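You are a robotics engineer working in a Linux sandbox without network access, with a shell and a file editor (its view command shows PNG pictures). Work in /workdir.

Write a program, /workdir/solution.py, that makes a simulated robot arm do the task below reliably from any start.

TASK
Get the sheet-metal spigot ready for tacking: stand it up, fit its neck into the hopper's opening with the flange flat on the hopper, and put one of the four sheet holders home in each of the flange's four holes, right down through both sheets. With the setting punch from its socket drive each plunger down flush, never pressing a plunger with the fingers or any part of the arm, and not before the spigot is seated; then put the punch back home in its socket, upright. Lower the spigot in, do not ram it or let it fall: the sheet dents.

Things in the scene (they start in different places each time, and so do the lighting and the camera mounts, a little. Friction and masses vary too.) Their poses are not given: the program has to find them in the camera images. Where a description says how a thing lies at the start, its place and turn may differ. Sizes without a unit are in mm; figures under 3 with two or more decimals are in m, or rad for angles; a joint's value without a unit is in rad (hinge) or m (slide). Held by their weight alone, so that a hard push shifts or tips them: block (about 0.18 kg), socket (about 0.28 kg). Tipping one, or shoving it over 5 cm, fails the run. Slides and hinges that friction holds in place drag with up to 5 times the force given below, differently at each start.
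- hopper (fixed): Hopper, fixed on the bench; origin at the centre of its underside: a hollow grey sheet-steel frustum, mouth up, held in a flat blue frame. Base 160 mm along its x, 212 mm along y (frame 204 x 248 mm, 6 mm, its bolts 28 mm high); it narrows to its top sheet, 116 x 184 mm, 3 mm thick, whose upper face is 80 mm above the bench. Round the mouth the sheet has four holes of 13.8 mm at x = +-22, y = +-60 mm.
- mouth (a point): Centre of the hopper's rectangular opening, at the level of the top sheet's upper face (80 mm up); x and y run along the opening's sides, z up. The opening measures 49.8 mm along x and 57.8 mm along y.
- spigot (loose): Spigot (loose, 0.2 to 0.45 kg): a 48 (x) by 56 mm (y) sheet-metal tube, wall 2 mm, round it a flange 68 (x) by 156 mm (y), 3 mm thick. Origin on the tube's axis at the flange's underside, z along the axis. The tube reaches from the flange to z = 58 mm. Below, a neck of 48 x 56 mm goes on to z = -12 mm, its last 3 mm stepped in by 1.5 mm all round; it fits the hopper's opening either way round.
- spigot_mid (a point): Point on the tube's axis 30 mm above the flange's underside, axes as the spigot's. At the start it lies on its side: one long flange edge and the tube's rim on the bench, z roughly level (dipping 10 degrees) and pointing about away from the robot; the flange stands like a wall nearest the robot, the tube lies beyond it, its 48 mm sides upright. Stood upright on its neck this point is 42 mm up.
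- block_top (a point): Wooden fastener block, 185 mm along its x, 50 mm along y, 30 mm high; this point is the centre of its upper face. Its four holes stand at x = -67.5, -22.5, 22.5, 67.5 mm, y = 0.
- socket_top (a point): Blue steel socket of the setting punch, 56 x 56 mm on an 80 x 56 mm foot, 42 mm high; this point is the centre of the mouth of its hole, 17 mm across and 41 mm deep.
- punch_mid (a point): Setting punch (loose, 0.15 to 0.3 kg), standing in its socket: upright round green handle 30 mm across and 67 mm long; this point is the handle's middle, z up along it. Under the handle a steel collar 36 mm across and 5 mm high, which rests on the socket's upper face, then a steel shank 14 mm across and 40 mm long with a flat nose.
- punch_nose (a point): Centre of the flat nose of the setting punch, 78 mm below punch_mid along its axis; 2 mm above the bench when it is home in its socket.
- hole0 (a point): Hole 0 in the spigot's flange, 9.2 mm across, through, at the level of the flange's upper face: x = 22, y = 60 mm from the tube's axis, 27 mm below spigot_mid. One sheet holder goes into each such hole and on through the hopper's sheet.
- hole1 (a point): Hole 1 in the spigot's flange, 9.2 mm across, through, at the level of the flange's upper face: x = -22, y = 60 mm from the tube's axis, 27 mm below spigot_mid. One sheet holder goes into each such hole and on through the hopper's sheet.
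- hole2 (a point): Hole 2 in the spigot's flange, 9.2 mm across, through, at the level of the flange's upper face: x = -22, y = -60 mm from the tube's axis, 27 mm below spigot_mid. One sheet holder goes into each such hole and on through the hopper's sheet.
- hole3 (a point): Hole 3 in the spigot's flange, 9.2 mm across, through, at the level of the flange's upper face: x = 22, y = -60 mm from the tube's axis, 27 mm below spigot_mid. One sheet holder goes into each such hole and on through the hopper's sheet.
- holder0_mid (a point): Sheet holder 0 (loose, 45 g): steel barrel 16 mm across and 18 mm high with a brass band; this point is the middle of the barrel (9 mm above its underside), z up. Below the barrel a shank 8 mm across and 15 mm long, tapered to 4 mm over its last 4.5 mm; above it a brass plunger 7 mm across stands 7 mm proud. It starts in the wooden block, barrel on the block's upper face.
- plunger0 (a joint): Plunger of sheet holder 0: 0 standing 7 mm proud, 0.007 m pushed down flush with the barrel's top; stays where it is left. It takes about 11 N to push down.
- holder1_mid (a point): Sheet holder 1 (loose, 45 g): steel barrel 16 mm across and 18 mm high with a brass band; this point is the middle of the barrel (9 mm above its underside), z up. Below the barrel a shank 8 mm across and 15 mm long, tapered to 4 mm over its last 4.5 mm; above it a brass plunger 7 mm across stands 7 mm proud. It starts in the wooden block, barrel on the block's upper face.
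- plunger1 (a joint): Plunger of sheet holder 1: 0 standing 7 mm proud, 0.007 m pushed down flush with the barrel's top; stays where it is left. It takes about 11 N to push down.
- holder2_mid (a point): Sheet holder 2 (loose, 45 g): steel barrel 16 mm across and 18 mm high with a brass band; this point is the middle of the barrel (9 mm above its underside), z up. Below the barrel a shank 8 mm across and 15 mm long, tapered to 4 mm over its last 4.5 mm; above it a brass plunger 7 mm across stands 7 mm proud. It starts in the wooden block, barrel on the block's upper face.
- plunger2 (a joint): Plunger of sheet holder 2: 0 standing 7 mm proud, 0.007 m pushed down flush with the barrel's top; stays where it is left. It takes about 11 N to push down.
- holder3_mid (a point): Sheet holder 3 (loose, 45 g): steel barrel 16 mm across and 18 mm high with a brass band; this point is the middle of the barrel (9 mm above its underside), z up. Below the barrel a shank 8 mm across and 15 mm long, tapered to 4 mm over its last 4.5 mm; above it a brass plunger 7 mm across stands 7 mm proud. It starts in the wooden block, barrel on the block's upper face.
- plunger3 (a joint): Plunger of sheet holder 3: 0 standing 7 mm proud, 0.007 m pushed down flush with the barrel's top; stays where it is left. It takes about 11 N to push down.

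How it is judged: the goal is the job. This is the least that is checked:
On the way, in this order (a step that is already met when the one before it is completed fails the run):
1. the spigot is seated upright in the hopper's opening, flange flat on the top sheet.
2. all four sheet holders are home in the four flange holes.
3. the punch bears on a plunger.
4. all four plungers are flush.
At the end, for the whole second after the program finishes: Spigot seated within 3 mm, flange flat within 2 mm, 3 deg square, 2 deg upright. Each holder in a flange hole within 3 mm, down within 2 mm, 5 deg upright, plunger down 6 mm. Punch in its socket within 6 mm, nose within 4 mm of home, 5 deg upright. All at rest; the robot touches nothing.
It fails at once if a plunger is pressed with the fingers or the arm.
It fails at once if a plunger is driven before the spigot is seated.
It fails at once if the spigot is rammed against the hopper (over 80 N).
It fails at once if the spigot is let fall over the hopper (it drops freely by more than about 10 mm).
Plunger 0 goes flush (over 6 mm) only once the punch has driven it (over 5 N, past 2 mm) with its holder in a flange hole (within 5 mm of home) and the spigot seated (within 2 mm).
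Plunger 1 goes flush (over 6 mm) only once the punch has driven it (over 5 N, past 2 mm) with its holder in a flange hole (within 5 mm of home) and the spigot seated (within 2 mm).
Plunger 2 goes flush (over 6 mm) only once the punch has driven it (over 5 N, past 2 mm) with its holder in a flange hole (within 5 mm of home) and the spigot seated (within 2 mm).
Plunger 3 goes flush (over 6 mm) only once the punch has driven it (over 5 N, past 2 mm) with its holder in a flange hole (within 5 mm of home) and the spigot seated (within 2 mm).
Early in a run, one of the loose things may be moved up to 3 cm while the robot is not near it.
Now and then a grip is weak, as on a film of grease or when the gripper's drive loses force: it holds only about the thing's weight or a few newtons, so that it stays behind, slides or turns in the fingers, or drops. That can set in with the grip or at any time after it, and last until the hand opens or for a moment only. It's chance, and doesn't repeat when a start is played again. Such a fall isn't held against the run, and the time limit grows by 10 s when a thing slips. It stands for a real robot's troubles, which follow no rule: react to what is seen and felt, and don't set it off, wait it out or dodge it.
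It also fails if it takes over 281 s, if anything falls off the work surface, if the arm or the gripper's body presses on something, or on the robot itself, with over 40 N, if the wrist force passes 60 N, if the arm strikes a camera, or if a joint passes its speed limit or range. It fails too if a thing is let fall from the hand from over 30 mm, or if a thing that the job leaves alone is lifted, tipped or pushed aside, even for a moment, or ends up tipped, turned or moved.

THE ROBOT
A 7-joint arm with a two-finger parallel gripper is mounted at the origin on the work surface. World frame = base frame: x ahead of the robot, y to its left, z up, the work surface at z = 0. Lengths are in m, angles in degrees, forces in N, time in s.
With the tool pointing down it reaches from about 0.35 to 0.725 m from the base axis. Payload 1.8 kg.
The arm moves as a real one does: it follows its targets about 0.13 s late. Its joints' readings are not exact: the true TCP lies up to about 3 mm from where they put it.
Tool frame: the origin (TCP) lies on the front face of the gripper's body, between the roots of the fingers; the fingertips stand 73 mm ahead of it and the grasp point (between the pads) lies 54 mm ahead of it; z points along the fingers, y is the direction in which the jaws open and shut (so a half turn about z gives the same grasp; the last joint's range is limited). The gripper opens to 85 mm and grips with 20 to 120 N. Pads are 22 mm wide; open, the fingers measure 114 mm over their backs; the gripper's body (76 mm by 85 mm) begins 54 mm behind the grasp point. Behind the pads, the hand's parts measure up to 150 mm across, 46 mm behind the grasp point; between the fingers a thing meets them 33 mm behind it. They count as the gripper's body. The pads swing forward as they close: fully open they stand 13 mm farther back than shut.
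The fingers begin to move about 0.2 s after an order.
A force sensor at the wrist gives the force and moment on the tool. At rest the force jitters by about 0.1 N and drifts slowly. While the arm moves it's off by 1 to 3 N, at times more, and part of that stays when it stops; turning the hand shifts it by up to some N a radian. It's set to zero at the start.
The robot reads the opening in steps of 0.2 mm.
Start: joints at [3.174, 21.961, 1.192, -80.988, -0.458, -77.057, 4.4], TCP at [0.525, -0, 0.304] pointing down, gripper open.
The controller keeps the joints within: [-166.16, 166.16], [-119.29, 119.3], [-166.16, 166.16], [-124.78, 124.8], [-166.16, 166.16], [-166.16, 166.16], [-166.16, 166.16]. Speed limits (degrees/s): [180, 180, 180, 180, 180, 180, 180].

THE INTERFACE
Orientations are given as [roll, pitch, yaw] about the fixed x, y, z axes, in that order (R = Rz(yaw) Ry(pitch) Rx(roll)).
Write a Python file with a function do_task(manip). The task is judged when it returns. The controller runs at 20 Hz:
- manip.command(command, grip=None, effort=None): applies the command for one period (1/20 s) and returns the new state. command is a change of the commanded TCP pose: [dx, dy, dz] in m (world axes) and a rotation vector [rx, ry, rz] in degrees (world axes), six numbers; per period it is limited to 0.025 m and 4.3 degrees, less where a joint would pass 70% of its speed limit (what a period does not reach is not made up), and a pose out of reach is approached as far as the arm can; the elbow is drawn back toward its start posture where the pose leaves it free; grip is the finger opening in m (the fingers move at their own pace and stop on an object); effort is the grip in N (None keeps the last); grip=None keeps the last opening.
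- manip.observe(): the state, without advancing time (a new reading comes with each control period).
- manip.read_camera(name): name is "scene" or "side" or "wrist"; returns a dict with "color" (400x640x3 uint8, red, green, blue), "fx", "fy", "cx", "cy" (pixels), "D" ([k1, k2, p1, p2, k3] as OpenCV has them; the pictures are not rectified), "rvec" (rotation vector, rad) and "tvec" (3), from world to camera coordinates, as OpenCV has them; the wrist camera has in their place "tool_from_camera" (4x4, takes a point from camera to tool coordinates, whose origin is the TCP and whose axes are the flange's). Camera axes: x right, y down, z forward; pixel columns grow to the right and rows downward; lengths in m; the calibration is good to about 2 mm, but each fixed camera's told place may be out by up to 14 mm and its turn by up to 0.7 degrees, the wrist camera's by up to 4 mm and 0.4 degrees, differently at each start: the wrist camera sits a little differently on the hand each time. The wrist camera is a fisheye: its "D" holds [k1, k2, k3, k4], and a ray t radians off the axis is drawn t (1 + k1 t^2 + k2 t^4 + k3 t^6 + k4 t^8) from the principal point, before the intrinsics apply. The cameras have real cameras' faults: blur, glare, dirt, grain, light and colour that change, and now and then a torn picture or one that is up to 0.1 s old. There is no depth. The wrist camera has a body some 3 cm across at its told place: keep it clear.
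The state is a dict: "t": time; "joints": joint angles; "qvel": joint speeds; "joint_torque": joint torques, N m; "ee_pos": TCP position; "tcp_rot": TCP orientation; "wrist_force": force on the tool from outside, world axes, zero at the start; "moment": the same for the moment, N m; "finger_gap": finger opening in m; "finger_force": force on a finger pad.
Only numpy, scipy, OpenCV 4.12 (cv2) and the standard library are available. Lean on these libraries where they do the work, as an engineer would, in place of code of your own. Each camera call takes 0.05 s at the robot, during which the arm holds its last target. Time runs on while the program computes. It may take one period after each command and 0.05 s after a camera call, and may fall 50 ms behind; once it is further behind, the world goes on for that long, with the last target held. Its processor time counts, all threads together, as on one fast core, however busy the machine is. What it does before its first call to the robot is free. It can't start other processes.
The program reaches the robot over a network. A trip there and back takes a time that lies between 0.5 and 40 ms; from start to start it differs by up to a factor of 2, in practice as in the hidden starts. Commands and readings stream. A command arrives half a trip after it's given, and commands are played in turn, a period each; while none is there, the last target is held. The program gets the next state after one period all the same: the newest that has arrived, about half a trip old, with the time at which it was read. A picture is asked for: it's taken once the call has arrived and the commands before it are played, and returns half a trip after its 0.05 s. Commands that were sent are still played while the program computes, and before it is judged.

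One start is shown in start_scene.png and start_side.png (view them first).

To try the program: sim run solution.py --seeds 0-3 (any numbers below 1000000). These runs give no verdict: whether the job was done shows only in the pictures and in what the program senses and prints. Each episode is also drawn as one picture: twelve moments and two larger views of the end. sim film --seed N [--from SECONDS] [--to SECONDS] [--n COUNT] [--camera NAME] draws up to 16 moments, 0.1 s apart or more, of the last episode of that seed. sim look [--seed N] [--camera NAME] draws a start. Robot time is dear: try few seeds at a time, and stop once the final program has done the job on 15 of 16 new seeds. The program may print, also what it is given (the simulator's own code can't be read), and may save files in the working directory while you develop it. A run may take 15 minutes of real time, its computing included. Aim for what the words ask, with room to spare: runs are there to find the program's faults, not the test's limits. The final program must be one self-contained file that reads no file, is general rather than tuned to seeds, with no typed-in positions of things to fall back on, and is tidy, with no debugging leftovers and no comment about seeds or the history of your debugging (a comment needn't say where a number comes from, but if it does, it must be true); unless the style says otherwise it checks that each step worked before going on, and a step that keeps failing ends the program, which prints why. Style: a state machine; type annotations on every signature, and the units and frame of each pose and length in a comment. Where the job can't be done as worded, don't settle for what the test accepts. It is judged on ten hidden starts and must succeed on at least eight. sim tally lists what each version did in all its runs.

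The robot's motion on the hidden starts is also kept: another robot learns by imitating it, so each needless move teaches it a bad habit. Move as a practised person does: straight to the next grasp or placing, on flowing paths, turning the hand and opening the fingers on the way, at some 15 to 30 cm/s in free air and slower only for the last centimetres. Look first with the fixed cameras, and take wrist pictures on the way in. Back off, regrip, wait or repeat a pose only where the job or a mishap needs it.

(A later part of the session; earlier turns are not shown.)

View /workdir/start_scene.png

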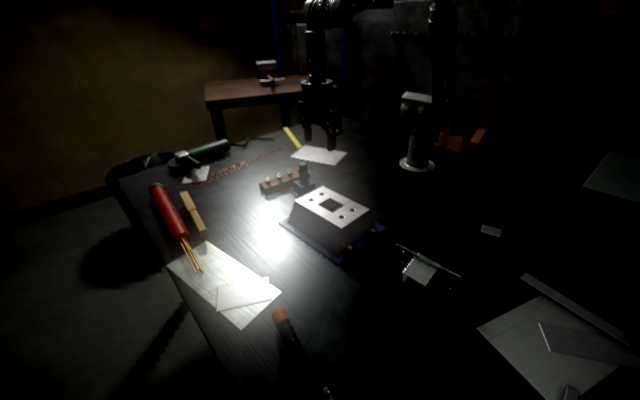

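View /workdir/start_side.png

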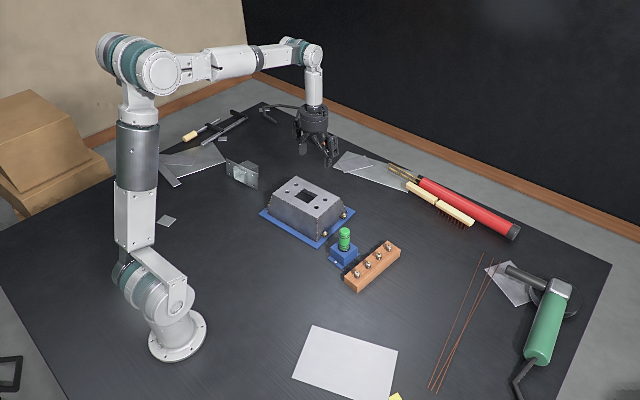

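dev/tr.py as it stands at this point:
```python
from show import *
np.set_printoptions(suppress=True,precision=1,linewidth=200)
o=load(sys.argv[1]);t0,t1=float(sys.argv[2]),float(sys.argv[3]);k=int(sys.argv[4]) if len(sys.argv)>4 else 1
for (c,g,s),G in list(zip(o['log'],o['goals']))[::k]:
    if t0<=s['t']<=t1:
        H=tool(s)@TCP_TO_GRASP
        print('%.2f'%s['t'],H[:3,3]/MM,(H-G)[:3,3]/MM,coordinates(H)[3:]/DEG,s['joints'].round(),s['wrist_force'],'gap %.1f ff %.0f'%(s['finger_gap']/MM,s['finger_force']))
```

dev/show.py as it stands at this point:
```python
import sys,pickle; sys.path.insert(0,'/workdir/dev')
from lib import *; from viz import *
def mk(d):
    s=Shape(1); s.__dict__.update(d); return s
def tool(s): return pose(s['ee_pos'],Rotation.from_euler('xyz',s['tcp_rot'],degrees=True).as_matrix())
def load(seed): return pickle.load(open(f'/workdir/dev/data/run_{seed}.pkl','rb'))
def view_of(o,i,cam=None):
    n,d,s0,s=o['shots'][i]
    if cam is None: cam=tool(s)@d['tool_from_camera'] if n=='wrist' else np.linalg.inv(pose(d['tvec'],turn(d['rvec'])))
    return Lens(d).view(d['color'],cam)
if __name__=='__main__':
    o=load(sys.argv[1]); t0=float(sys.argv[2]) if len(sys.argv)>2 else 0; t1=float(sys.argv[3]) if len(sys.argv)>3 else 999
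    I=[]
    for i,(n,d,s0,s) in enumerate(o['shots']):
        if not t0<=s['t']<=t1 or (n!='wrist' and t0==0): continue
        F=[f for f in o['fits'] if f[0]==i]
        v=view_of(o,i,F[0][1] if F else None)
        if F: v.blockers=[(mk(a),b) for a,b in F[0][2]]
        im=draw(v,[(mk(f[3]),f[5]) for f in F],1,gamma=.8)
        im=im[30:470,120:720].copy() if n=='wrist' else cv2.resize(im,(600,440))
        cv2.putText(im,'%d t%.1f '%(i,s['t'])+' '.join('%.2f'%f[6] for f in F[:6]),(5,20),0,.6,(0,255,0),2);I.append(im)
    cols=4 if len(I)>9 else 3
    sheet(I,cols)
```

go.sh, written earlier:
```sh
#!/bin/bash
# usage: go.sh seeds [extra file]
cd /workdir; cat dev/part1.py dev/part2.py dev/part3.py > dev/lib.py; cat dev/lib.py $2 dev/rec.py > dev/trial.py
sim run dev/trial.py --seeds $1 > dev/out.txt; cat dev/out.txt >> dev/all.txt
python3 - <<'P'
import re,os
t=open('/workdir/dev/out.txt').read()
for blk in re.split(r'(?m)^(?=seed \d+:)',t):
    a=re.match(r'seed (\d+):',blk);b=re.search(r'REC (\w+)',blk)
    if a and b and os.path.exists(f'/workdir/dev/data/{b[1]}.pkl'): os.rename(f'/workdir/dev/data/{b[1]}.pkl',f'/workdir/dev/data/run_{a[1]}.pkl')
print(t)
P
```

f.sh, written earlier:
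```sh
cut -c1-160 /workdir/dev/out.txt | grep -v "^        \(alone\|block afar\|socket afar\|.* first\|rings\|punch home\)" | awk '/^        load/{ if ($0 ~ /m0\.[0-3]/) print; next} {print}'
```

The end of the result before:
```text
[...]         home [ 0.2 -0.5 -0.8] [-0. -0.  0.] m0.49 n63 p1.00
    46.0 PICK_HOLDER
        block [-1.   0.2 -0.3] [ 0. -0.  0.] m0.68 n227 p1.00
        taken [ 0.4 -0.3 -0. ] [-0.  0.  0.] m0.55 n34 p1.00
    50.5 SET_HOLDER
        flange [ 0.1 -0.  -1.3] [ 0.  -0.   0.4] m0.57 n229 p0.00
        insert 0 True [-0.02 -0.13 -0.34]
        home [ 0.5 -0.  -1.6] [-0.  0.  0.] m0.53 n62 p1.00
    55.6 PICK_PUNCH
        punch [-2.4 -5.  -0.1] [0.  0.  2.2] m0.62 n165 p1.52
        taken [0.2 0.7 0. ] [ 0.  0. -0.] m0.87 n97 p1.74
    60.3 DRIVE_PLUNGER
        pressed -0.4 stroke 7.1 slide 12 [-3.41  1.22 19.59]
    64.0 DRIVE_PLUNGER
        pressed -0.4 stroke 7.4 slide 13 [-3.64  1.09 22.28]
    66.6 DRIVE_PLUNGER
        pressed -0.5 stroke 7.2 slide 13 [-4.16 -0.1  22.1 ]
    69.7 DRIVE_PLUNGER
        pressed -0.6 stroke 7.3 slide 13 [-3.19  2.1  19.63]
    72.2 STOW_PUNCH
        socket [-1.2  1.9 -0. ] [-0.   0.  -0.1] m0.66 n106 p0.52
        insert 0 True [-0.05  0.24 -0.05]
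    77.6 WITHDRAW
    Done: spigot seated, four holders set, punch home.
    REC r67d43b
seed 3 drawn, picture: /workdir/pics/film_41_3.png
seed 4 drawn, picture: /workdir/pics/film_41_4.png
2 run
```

```bash
cd /workdir/dev; for r in "29.3 31.2" "39.5 41.4"; do python3 tr.py 4 $r | awk -F']' '{print $1"]"$2"]"$5"]"$6}'; echo; done; python3 - <<'E'
import pickle
for sd in (1,2,3,4,'0a'):
    o=pickle.load(open(f'/workdir/dev/data/run_{sd}.pkl','rb'))
    ev=[];prev=None
    for c,g,s in o['log']:
        if prev and g==0 and prev['finger_force']>35 and s['finger_force']<.8*prev['finger_force']: ev.append('%.1f:%.0f>%.0f'%(s['t'],prev['finger_force'],s['finger_force']))
        prev=s
    print(sd,ev)
E
```

```text
29.33 [ 488.9 -298.1   53.8] [-0.2  0.1  0.8] [ 1.   2.7 -0.1] gap 32.1 ff 0
29.38 [ 489.  -298.2   53.3] [-0.1 -0.   0.3] [1.  3.  0.2] gap 32.1 ff 0
29.43 [ 489.1 -298.3   53.2] [-0.  -0.1  0.2] [1.  3.1 0.1] gap 32.1 ff 0
29.48 [ 489.2 -298.3   53.1] [ 0.1 -0.1  0.1] [1.1 3.1 0.1] gap 27.2 ff 0
29.53 [ 489.2 -298.3   53.1] [ 0.1 -0.1  0.1] [1.  2.9 0.1] gap 19.9 ff 0
29.58 [ 489.1 -298.3   53.2] [-0.  -0.1  0.2] [0.8 3.1 1.9] gap 13.0 ff 45
29.63 [ 489.2 -298.4   53.2] [ 0.1 -0.2  0.2] [1.2 3.3 3.3] gap 12.6 ff 49
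29.68 [ 489.2 -298.4   53.2] [ 0.1 -0.2  0.2] [0.9 3.  2.8] gap 12.6 ff 49
29.80 [ 489.2 -298.4   53.2] [ 0.1 -0.2 -0.1] [1.  3.  2.3] gap 12.6 ff 49
29.85 [ 489.2 -298.4   53. ] [ 0.1 -0.2 -0.8] [1.1 2.8 1.4] gap 14.4 ff 14
29.90 [ 489.2 -298.3   52.9] [ 0.   0.1 -0.1] [1.  2.7 0.5] gap 15.1 ff 3
29.95 [ 489.2 -298.2   52.8] [ 0.   0.2 -0.3] [1.  2.8 0. ] gap 15.2 ff 1
30.00 [ 489.2 -298.2   52.8] [ 0.   0.2 -0.3] [1.1 2.8 0.1] gap 15.2 ff 1
30.05 [ 489.2 -298.2   52.7] [ 0.   0.2 -0.3] [1.  2.9 0.1] gap 15.2 ff 1
30.10 [ 489.2 -298.2   52.7] [ 0.   0.2 -0.3] [1.  3.  0.1] gap 19.9 ff 0
30.15 [ 489.2 -298.3   52.7] [ 0.   0.1 -0.3] [0.9 3.  0.1] gap 26.9 ff 0
30.20 [ 489.2 -298.3   52.7] [ 0.  -0.  -0.3] [ 1.   2.9 -0. ] gap 28.0 ff 0
30.25 [ 489.2 -298.3   52.7] [ 0.1 -0.1 -0.3] [ 1.   3.  -0.1] gap 28.0 ff 0
30.30 [ 489.2 -298.3   52.7] [ 0.1 -0.1 -0.3] [1.1 3.  0. ] gap 28.0 ff 0
30.35 [ 489.2 -298.3   52.7] [ 0.1 -0.1 -0.3] [ 1.1  3.  -0.1] gap 28.0 ff 0
30.40 [ 489.2 -298.3   52.6] [ 0.1 -0.1 -0.4] [ 1.1  3.  -0.1] gap 28.0 ff 0
30.45 [ 489.1 -298.1   52.5] [-0.   0.1 -0.5] [ 1.2  3.1 -0.3] gap 28.0 ff 0
30.50 [ 489.1 -298.1   52.4] [-0.   0.1 -0.6] [ 1.   3.1 -0.1] gap 28.0 ff 0
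30.55 [ 489.  -298.2   52.4] [-0.1  0.  -0.6] [ 1.   3.1 -0.1] gap 23.3 ff 0
30.60 [ 489.  -298.2   52.4] [-0.1  0.  -0.6] [ 1.1  3.2 -0.1] gap 15.9 ff 0
30.65 [ 489.1 -298.2   52.6] [-0.  -0.  -0.4] [0.9 3.3 1.5] gap 12.6 ff 49
30.70 [ 489.1 -298.2   52.6] [-0.  -0.  -0.4] [0.8 3.3 1. ] gap 12.6 ff 49
30.82 [ 489.1 -298.2   52.6] [-0.  -0.  -0.7] [1.3 3.2 2.4] gap 12.6 ff 49
30.87 [ 489.1 -298.2   52.6] [-0.  -0.  -1.3] [1.1 3.3 2.4] gap 12.6 ff 49
30.92 [ 489.1 -298.2   52.6] [-0.  -0.  -2.4] [1.  3.2 2.2] gap 12.6 ff 49
30.97 [ 489.1 -298.2   52.6] [-0.  -0.  -3.9] [1.2 3.2 2.3] gap 12.6 ff 49
31.02 [ 489.  -298.1   52.6] [-0.1  0.1 -6.4] [ 1.4  2.6 -0.7] gap 12.6 ff 49
31.07 [ 488.2 -297.1   53.1] [-0.9  1.1 -9.9] [ 0.4  3.8 -1.1] gap 12.6 ff 49
31.12 [ 487.7 -297.    54.9] [ -1.4   1.2 -13.1] [ 2.4  2.4 -1.2] gap 12.6 ff 49
31.17 [ 486.8 -296.5   58. ] [ -2.4   1.6 -15.5] [ 1.3  3.1 -0.7] gap 12.6 ff 49

39.54 [ 529.4 -314.1   53.3] [-0.1 -0.1  0.3] [ 1.  3. -0.] gap 32.1 ff 0
39.59 [ 529.5 -314.2   53.2] [-0.  -0.2  0.2] [ 1.2  3.  -0.1] gap 32.1 ff 0
39.64 [ 529.6 -314.2   53.2] [ 0.  -0.2  0.2] [ 1.3  3.1 -0.1] gap 27.2 ff 0
39.69 [ 529.5 -314.3   53.1] [-0.  -0.2  0.1] [1.2 2.9 0. ] gap 19.9 ff 0
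39.74 [ 529.4 -314.3   53.3] [-0.2 -0.3  0.3] [1.2 3.4 1.6] gap 13.0 ff 45
39.79 [ 529.4 -314.5   53.3] [-0.2 -0.4  0.3] [1.4 3.3 2.8] gap 12.6 ff 49
39.84 [ 529.3 -314.5   53.3] [-0.2 -0.4  0.3] [1.2 3.2 2.4] gap 12.6 ff 49
39.95 [ 529.3 -314.5   53.3] [-0.2 -0.4 -0. ] [1.  3.  0.4] gap 13.0 ff 42
40.00 [ 529.3 -314.4   53.1] [-0.2 -0.4 -0.7] [ 1.1  3.1 -0.2] gap 14.6 ff 10
40.05 [ 529.3 -314.4   53.1] [-0.  0. -0.] [1.1 3.3 0.5] gap 14.7 ff 8
40.10 [ 529.3 -314.4   53.1] [-0.1 -0.  -0. ] [1.  3.1 0.6] gap 14.7 ff 8
40.15 [ 529.3 -314.4   53.1] [-0.1 -0.  -0. ] [1.  3.2 0.5] gap 14.7 ff 8
40.20 [ 529.3 -314.4   53.1] [-0.1 -0.  -0. ] [0.9 3.1 0.8] gap 14.7 ff 8
40.25 [ 529.3 -314.5   53. ] [-0.1 -0.1 -0.1] [ 1.3  3.2 -0. ] gap 19.4 ff 0
40.30 [ 529.1 -314.5   52.9] [-0.2 -0.1 -0.2] [1.  2.9 0.1] gap 26.6 ff 0
40.35 [ 529.1 -314.5   52.8] [-0.3 -0.2 -0.2] [1.1 2.9 0.1] gap 28.0 ff 0
40.40 [ 529.1 -314.5   52.8] [-0.4 -0.3 -0.2] [ 1.2  3.1 -0.1] gap 28.0 ff 0
40.45 [ 529.1 -314.4   52.8] [-0.4 -0.4 -0.2] [1.1 3.  0.1] gap 28.0 ff 0
40.50 [ 529.2 -314.3   52.8] [-0.3 -0.2 -0.2] [1.2 2.7 0. ] gap 28.0 ff 0
40.55 [ 529.3 -314.1   52.8] [-0.3 -0.1 -0.2] [1.  2.9 0.1] gap 28.0 ff 0
40.60 [ 529.3 -314.1   52.8] [-0.2 -0.1 -0.2] [1.1 2.9 0.1] gap 28.0 ff 0
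40.65 [ 529.3 -314.1   52.8] [-0.2 -0.1 -0.2] [1.2 2.9 0.1] gap 28.0 ff 0
40.70 [ 529.4 -314.1   52.8] [-0.2 -0.  -0.2] [1.1 2.9 0.1] gap 23.3 ff 0
40.75 [ 529.5 -314.    52.7] [-0.1  0.  -0.3] [ 1.2  2.9 -0.1] gap 15.9 ff 0
40.80 [ 529.5 -314.1   52.9] [-0.1 -0.  -0.1] [0.9 2.9 0.3] gap 12.6 ff 49
40.85 [ 529.5 -314.    52.9] [-0.1  0.  -0.1] [1.  2.9 0.8] gap 12.6 ff 49
40.97 [ 529.5 -314.    52.9] [-0.1 -0.  -0.4] [1.2 3.1 2.1] gap 12.6 ff 49
41.02 [ 529.5 -314.    52.9] [-0.1 -0.  -1. ] [1.1 3.  2.1] gap 12.6 ff 49
41.07 [ 529.5 -314.    52.9] [-0.1  0.  -2. ] [1.2 3.  2. ] gap 12.6 ff 49
41.12 [ 529.5 -314.    52.9] [-0.1 -0.  -3.5] [1. 3. 2.] gap 12.6 ff 49
41.17 [ 529.5 -314.    52.9] [-0.1  0.  -6.1] [1.2 3.  1.9] gap 12.6 ff 49
41.22 [ 529.5 -314.    53. ] [ -0.1   0.  -10. ] [ 1.1  2.5 -0.2] gap 12.6 ff 49
41.27 [ 528.4 -313.    53.7] [ -1.1   1.  -14.3] [ 1.6  2.5 -1. ] gap 12.6 ff 49
41.32 [ 527.6 -312.5   56.4] [ -2.    1.5 -17. ] [ 1.5  3.4 -1.5] gap 12.6 ff 49
41.37 [ 527.6 -312.7   61.2] [ -2.1   0.9 -17.5] [ 1.7  2.5 -0.4] gap 12.6 ff 49

1 ['11.4:99>41', '11.4:41>11']
2 ['12.8:100>70', '12.9:70>25']
3 []
4 ['29.9:49>14', '40.0:42>10', '43.8:49>17']
0a ['11.2:100>51', '11.3:51>14', '49.0:49>14']
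```

```bash
cd /workdir; cat > dev/inj.sh <<'E'
sed "s/__PLAN__/$2/" /workdir/dev/inject.py > /workdir/dev/extra.py; /workdir/dev/go.sh $1 dev/extra.py > /dev/null; bash /workdir/dev/f.sh
E
bash dev/inj.sh 5 "('set_holder',1,1.0),('drive_plunger',1,1.2)" | tail -n +14
```

```text
        spigot standing [ 0.9 -5.2 -3.8] [ 0.3  0.1 -0.6] m0.70 n227 p0.00
        taken [-2.  -1.5 -4. ] [-0.   0.2 -0.4] m0.74 n227 p0.00
        camera [-0.   -2.37 -4.03]
    10.7 SEAT_SPIGOT
        hopper [-0.6  2.5 -0.2] [0.  0.1 0. ] m0.71 n78 p0.59
        hopper [ 0.2 -0.7 -0.2] [ 0.   0.2 -0.1] m0.62 n66 p0.46
        insert 0 True [ 0.66 -1.67 11.4 ]
        felt in True [ 1.4   1.72 -0.37]
        spigot seated [-0.8  0.9 -1. ] [ 0.6 -0.1 -1. ] m0.66 n233 p0.00
    18.8 PICK_HOLDER
        block [-1.6  1.7 -0.4] [ 0.   0.  -0.3] m0.66 n305 p0.90
        taken [0.2 0.3 0. ] [-0.  0.  0.] m0.52 n33 p1.00
    24.0 SET_HOLDER
    INJECT ('set_holder', 1, 1.0) [ 422.6  -414.3   124.85]
    SET_HOLDER: it slipped out of the fingers
    25.7 SET_HOLDER
    25.9 FIND_HOLDER
        in block [0. 0. 0.] [0. 0. 0.] m0.00 n0 p0.00
        home [0. 0. 0.] [0. 0. 0.] m0.00 n0 p0.00
        home [0. 0. 0.] [0. 0. 0.] m0.00 n0 p0.00
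        home [0. 0. 0.] [0. 0. 0.] m0.00 n0 p0.00
        home [0. 0. 0.] [0. 0. 0.] m0.00 n0 p0.00
        found lying [ 510.1 -304.3    8.1] [-46.4  81.7  45.9] m0.43 n67 p1.00
    26.1 MOVE_FALLEN
        fallen holder [-2.  -2.2 -0. ] [-0.5  0.3 -1.6] m0.38 n70 p0.93
        touched True [ 0.19 -0.24 -4.24]
        taken [0. 0. 0.] [0. 0. 0.] m0.00 n0 p0.00
        load [-0.1 -0.   3.6] [-0.  0. -0.] m0.09 n8 p0.97
        wide [ 1.5 -0.  -3.3] [-0.1 -8.1  0. ] m0.18 n10 p1.00
        set down True [402.2  224.01   7.66] [  20.   29.   18. -113.  -15.  -39. -132.]
    37.6 RAISE_FALLEN
        fallen holder [17.2  0.4 -0.2] [0.  0.  1.9] m0.44 n61 p0.82
        touched False [ 0.36 -0.38 -5.68]
    RAISE_FALLEN: the fingers closed to 9 mm instead of 16 mm
    44.2 RAISE_FALLEN
    44.9 FIND_HOLDER
        in block [0. 0. 0.] [0. 0. 0.] m0.00 n0 p0.00
        home [0. 0. 0.] [0. 0. 0.] m0.00 n0 p0.00
        home [0. 0. 0.] [0. 0. 0.] m0.00 n0 p0.00
        home [0. 0. 0.] [0. 0. 0.] m0.00 n0 p0.00
        home [0. 0. 0.] [0. 0. 0.] m0.00 n0 p0.00
        found lying [410.4 227.    8. ] [ 27.1  86.6 -27.3] m0.33 n67 p1.00
    45.1 MOVE_FALLEN
        fallen holder [-16.2 -18.8   0.1] [0.1 0.2 2. ] m0.45 n62 p0.99
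        touched True [ 0.17  0.07 -4.16]
        taken [-0.2  0.9 -0. ] [ 0.  0. -0.] m0.34 n45 p0.85
        load [-0.2  0.1  1. ] [0.  0.3 0. ] m0.29 n44 p0.83
        wide [-1.5  0.2  1.4] [0.1 8.2 0. ] m0.35 n43 p0.71
        set down True [402.57 224.71   7.75] [  32.   32.    1. -108.   -1.  -40.   35.]
    53.7 RAISE_FALLEN
        fallen holder [ 6.8  0.9 -0.1] [0.  0.5 0.3] m0.37 n63 p0.57
        touched False [ 0.97  0.34 -5.25]
    RAISE_FALLEN: the fingers closed to 2 mm instead of 16 mm
    58.1 RAISE_FALLEN
    58.9 FIND_HOLDER
        in block [0. 0. 0.] [0. 0. 0.] m0.00 n0 p0.00
        home [0. 0. 0.] [0. 0. 0.] m0.00 n0 p0.00
        home [0. 0. 0.] [0. 0. 0.] m0.00 n0 p0.00
        home [0. 0. 0.] [0. 0. 0.] m0.00 n0 p0.00
        home [0. 0. 0.] [0. 0. 0.] m0.00 n0 p0.00
        found lying [399.9 228.4   5.9] [ 4.5 86.9 -4.7] m0.47 n53 p0.78
    59.5 MOVE_FALLEN
        fallen holder [-3.6 -0.9  0.1] [ 0.1  1.  -0.5] m0.43 n71 p0.97
        touched True [ 0.03 -0.01 -2.36]
        taken [-0.8  0.8 -0. ] [-0. -0. -0.] m0.42 n45 p0.83
        load [-0.1  0.1 -1.3] [0.  0.1 0. ] m0.32 n44 p0.28
        wide [-1.4 -0.  -0.3] [0.1 7.6 0. ] m0.33 n43 p0.19
        set down True [402.41 224.84   5.83] [  33.   33.   -0. -106.    2.  -43.   32.]
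    67.2 RAISE_FALLEN
        fallen holder [ 8.5  1.4 -0.3] [ 0.   0.1 -0.6] m0.41 n62 p0.80
        touched False [ 0.68  0.25 -6.02]
    RAISE_FALLEN: the fingers closed to 2 mm instead of 16 mm
    71.7 RAISE_FALLEN
    72.4 FIND_HOLDER
        in block [0. 0. 0.] [0. 0. 0.] m0.00 n0 p0.00
        home [0. 0. 0.] [0. 0. 0.] m0.00 n0 p0.00
        home [0. 0. 0.] [0. 0. 0.] m0.00 n0 p0.00
        home [0. 0. 0.] [0. 0. 0.] m0.00 n0 p0.00
        home [0. 0. 0.] [0. 0. 0.] m0.00 n0 p0.00
        found lying [374.3 225.2   7.8] [-36.   83.5  36.8] m0.23 n65 p0.74
        in block [0. 0. 0.] [0. 0. 0.] m0.00 n0 p0.00
        home [0. 0. 0.] [0. 0. 0.] m0.00 n0 p0.00
        home [0. 0. 0.] [0. 0. 0.] m0.00 n0 p0.00
        home [0. 0. 0.] [0. 0. 0.] m0.00 n0 p0.00
        home [0. 0. 0.] [0. 0. 0.] m0.00 n0 p0.00
        found lying [399.6 212.1   8. ] [ 16.8  89.1 -16.7] m0.38 n62 p0.99
    75.2 MOVE_FALLEN
        fallen holder [-1.6 -8.  -0.1] [-0.  -0.1 17.6] m0.43 n73 p1.00
        touched True [ 0.16  0.05 -3.92]
        taken [-1.  1.  0.] [-0. -0.  0.] m0.34 n45 p0.73
        load [ 0.   0.  -0.6] [ 0. -0.  0.] m0.36 n46 p0.86
        set down True [402.7  224.71  10.98] [  34.   31.   -1. -108.    1.  -40.   33.]
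    82.3 RAISE_FALLEN
        fallen holder [ 6.1  0.5 -0.2] [0.  0.2 0.8] m0.43 n64 p0.79
        touched False [ 1.17  0.41 -5.55]
    RAISE_FALLEN: the fingers closed to 8 mm instead of 16 mm
    Giving up: RAISE_FALLEN failed 4 times, last because the fingers closed to 8 mm instead of 16 mm.
    REC r5b1460
seed 5 drawn, picture: /workdir/pics/film_42_5.png
1 run
```

```bash
cd /workdir/dev; cp data/run_5.pkl data/run_5a.pkl; python3 show.py 5 25.8 60;  python3 tr.py 5 41 44.3 3 | awk -F']' '{print $1"]"$2"]"$3"]"$4"]"$5"]"$6}';python3 tr.py 5 13 18.8 3 | awk -F']' '{print $1"]"$2"]"$5"]"$6}'
```

View /workdir/m.png

```text
41.13 [428.2 223.2 114.6] [ 4.  -0.5 12.8] [ 1.5 43.2 -0.6] [  28.   53.  -10.  -63.   20. -107.   16.] [2.4 0.3 0.1] gap 34.0 ff 0
41.28 [426.9 223.2 101.5] [ 2.7 -0.5 13.9] [-0.5 44.2 -0.3] [  27.   53.   -8.  -64.   21. -105.   17.] [ 2.7  0.2 -0.9] gap 34.0 ff 0
41.43 [425.3 223.9  86.4] [ 1.1  0.3 12.2] [-0.9 44.7 -0.1] [  26.   54.   -7.  -65.   20. -104.   18.] [ 2.1  0.2 -0.6] gap 34.0 ff 0
41.73 [424.4 223.6  69.2] [-0.1 -0.1  2.6] [-0.9 45.  -0.1] [  25.   55.   -5.  -66.   19. -102.   18.] [ 2.4 -0.2 -0.4] gap 34.0 ff 0
41.88 [424.6 223.9  65. ] [-5.  -0.2  6.8] [-0.6 45.1 -0.1] [  24.   55.   -4.  -66.   19. -102.   18.] [ 2.5  0.  -0.1] gap 34.0 ff 0
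42.02 [428.4 225.3  56.5] [-8.7  0.8  6.7] [ 0.1 45.2 -0.1] [  24.   56.   -3.  -65.   17. -102.   18.] [ 2.1 -0.4 -0.7] gap 34.0 ff 0
42.17 [436.9 225.   47.6] [-4.4  0.2  8. ] [ 0.6 45.  -0.2] [  23.   58.   -1.  -63.   16. -102.   18.] [ 2.  -0.3  0.6] gap 34.0 ff 0
42.33 [441.3 222.2  38.2] [-0.1 -2.6  5.5] [ 0.8 45.  -0.4] [  22.   59.   -0.  -63.   15. -101.   19.] [ 2.1  0.3 -0.7] gap 34.0 ff 0
42.48 [443.  221.8  33.1] [ 1.6 -3.   1.4] [ 0.8 44.9 -0.3] [  22.   59.    1.  -63.   14. -101.   19.] [ 2.4 -0.3 -1. ] gap 34.0 ff 0
42.62 [443.  225.2  31.7] [1.6 0.4 1.1] [ 1.2 44.8  0.1] [  22.   59.    2.  -63.   14. -100.   19.] [ 2.5  0.2 -0.5] gap 34.0 ff 0
42.77 [441.5 226.4  30. ] [0.1 1.6 1.1] [ 1.3 44.9  0. ] [  21.   59.    3.  -63.   13. -100.   20.] [ 2.3  0.2 -0.6] gap 34.0 ff 0
42.92 [441.  226.2  28.3] [-0.4  1.4  0.5] [ 1.3 45.   0. ] [  21.   59.    3.  -63.   13. -100.   20.] [ 2.7 -0.  -0.4] gap 34.0 ff 0
43.08 [441.3 224.8  27. ] [-0.1 -0.   0.8] [ 1.1 45.  -0. ] [  20.   59.    4.  -63.   13. -100.   20.] [ 2.4  0.4 -0.5] gap 34.0 ff 0
43.23 [441.9 224.   25.4] [ 0.5 -0.8  2.3] [ 1. 45. -0.] [  20.   59.    5.  -64.   12. -100.   20.] [ 2.3  0.1 -0.3] gap 34.0 ff 0
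43.38 [442.4 223.8  23.7] [ 1.  -1.   3.6] [ 1.  44.9  0. ] [ 20.  59.   5. -64.  12. -99.  21.] [ 2.5  0.1 -0.4] gap 34.0 ff 0
43.52 [442.2 223.9  20.5] [ 0.8 -0.9  3.3] [ 1.  44.9  0. ] [ 19.  59.   6. -64.  11. -99.  21.] [ 2.5  0.2 -0.3] gap 34.0 ff 0
43.67 [441.8 224.4  17. ] [ 0.4 -0.4  2.9] [ 1.1 45.   0. ] [ 19.  59.   6. -64.  11. -99.  21.] [ 2.9 -0.3 -0.7] gap 34.0 ff 0
43.83 [441.7 224.5  16.2] [ 0.3 -0.3  2. ] [ 1.1 45.   0.1] [ 19.  59.   7. -64.  11. -99.  21.] [ 3.6 -0.3  6.5] gap 34.0 ff 3
43.98 [441.1 224.4  16.7] [-0.3 -0.4  2.6] [ 1.1 45.3  0. ] [ 19.  59.   7. -64.  11. -99.  22.] [ 4.9 -0.3  8.4] gap 22.0 ff 4
44.12 [440.3 224.6  17.2] [-1.1 -0.2  3. ] [ 1.1 45.5  0.1] [ 19.  59.   8. -64.  10. -99.  22.] [ 5.1 -1.1 12.4] gap 8.9 ff 49
44.27 [440.  224.8  17.1] [-1.4 -0.  -0. ] [ 1.1 45.6  0.2] [ 18.  59.   8. -64.  10. -99.  22.] [ 5.2 -1.2 12.8] gap 8.9 ff 49
13.12 [702.4 -18.4 193.9] [-2.1 -0.3 12.7] [ 0.3  0.2 -3.5] gap 54.9 ff 101
13.27 [706.3 -17.6 182.8] [ 1.7  0.5 14.6] [-0.  -0.2 -3. ] gap 54.9 ff 101
13.57 [704.4 -16.8 163.4] [-0.2  1.2  2.7] [-0.   0.2 -2.5] gap 54.9 ff 101
13.72 [704.6 -18.5 159.6] [ 0.6 -2.8  9.4] [ 0.4 -0.3 -2.6] gap 54.9 ff 101
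13.87 [703.9 -19.1 148.7] [-0.1 -3.5  7.1] [ 0.1 -0.4 -2.7] gap 54.9 ff 101
14.16 [704.1 -14.7 140.7] [-0.   1.2  1.5] [ 0.  -0.1 -2.5] gap 54.9 ff 101
14.31 [704.3 -13.1 138.9] [0.  3.2 1.6] [ 0.6  0.  -2.8] gap 54.9 ff 101
14.46 [704.3 -15.  137.2] [0.1 1.2 0.9] [ 0.5 -0.2 -2.8] gap 54.9 ff 101
14.61 [704.2 -17.5 136. ] [-0.  -1.2  0.8] [ 0.4  0.2 -2.8] gap 54.9 ff 101
14.76 [704.1 -19.4 135. ] [-0.1 -3.1  0.8] [ 0.4 -0.  -2.6] gap 54.9 ff 101
14.91 [704.1 -17.4 133.9] [-0.1 -1.1  0.8] [ 0.2  0.  -3. ] gap 54.9 ff 101
15.06 [704.3 -15.1 132.9] [0.  1.1 0.8] [ 0.2  0.2 -2.7] gap 54.9 ff 101
15.21 [704.3 -13.4 131.8] [0.1 2.9 0.8] [-0.1 -0.2 -2.8] gap 54.9 ff 101
15.36 [704.3 -14.7 130.8] [0.1 1.5 0.8] [ 0.5 -0.2 -3.1] gap 54.9 ff 101
15.51 [704.2 -16.9 129.6] [ 0.  -0.7  2. ] [ 0.2  0.1 -3.1] gap 54.9 ff 101
15.66 [704.9 -18.  129.2] [ 0.7 -1.8  3.5] [-0.1  0.2  3.1] gap 54.9 ff 101
15.81 [704.9 -17.8 128.9] [ 1.2 -2.7  3.6] [-1.7  0.3  8. ] gap 54.9 ff 102
15.96 [704.9 -17.7 128.8] [ 1.3 -3.   2.5] [-1.7  0.2  8.6] gap 54.9 ff 102
16.11 [704.8 -17.7 128.8] [ 1.6 -3.   1.5] [-0.7  0.1  7.8] gap 54.9 ff 102
16.26 [704.8 -17.7 128.8] [ 2.4 -1.9  0.8] [0.3 0.1 7.4] gap 54.9 ff 102
16.41 [704.7 -17.8 128.9] [ 2.1 -0.3 -0.1] [0.5 0.4 9.1] gap 54.9 ff 102
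16.56 [704.7 -17.9 128.9] [ 0.5  0.6 -1.3] [0.8 0.4 8.4] gap 54.9 ff 102
16.71 [704.8 -18.  129.2] [-1.2 -0.2 -1.3] [ 0.7 -0.1  1.8] gap 54.9 ff 102
16.86 [705.  -18.3 129.3] [-1.6 -2.5 -0.6] [0.  0.1 2. ] gap 54.9 ff 101
17.01 [705.2 -18.1 129.2] [-0.2 -4.1 -0. ] [-0.1 -0.2  1.4] gap 54.9 ff 101
17.16 [705.9 -17.6 129. ] [ 2.8 -3.8  0.4] [-0.4 -0.3  4.7] gap 54.9 ff 101
17.31 [704.7 -14.4 125.4] [ 3.3  1.2 -3. ] [ 1.6 -1.5 -1.7] gap 54.9 ff 101
17.46 [704.1 -14.2 124.6] [-0.8  0.2 -1.8] [ 3.9 -0.8 -4. ] gap 54.9 ff 101
17.61 [704.2 -14.2 126. ] [-0.9  0.2  2.6] [ 2.4 -0.9 -3.4] gap 54.9 ff 101
17.76 [704.4 -14.3 124.6] [-0.8  0.1  4.2] [ 1.2 -0.7 -3.1] gap 54.9 ff 101
17.91 [704.6 -14.4 121.8] [-0.6  0.   4.4] [ 0.5 -0.9 -2.7] gap 54.9 ff 101
18.06 [705.2 -14.4 118.2] [-0.  -0.   3.8] [ 0.4 -0.7 -2.5] gap 54.9 ff 101
18.21 [705.6 -14.6 117.3] [ 0.5 -0.2  5.4] [-1.9 -0.8  7.2] gap 54.9 ff 101
18.36 [705.6 -14.5 117.3] [ 0.5 -0.2 -0. ] [-0.7 -1.   8.8] gap 54.9 ff 102
18.51 [705.1 -14.4 116. ] [-0.1  0.  -1.3] [ 0.9 -1.6 -0.8] gap 59.6 ff 0
```

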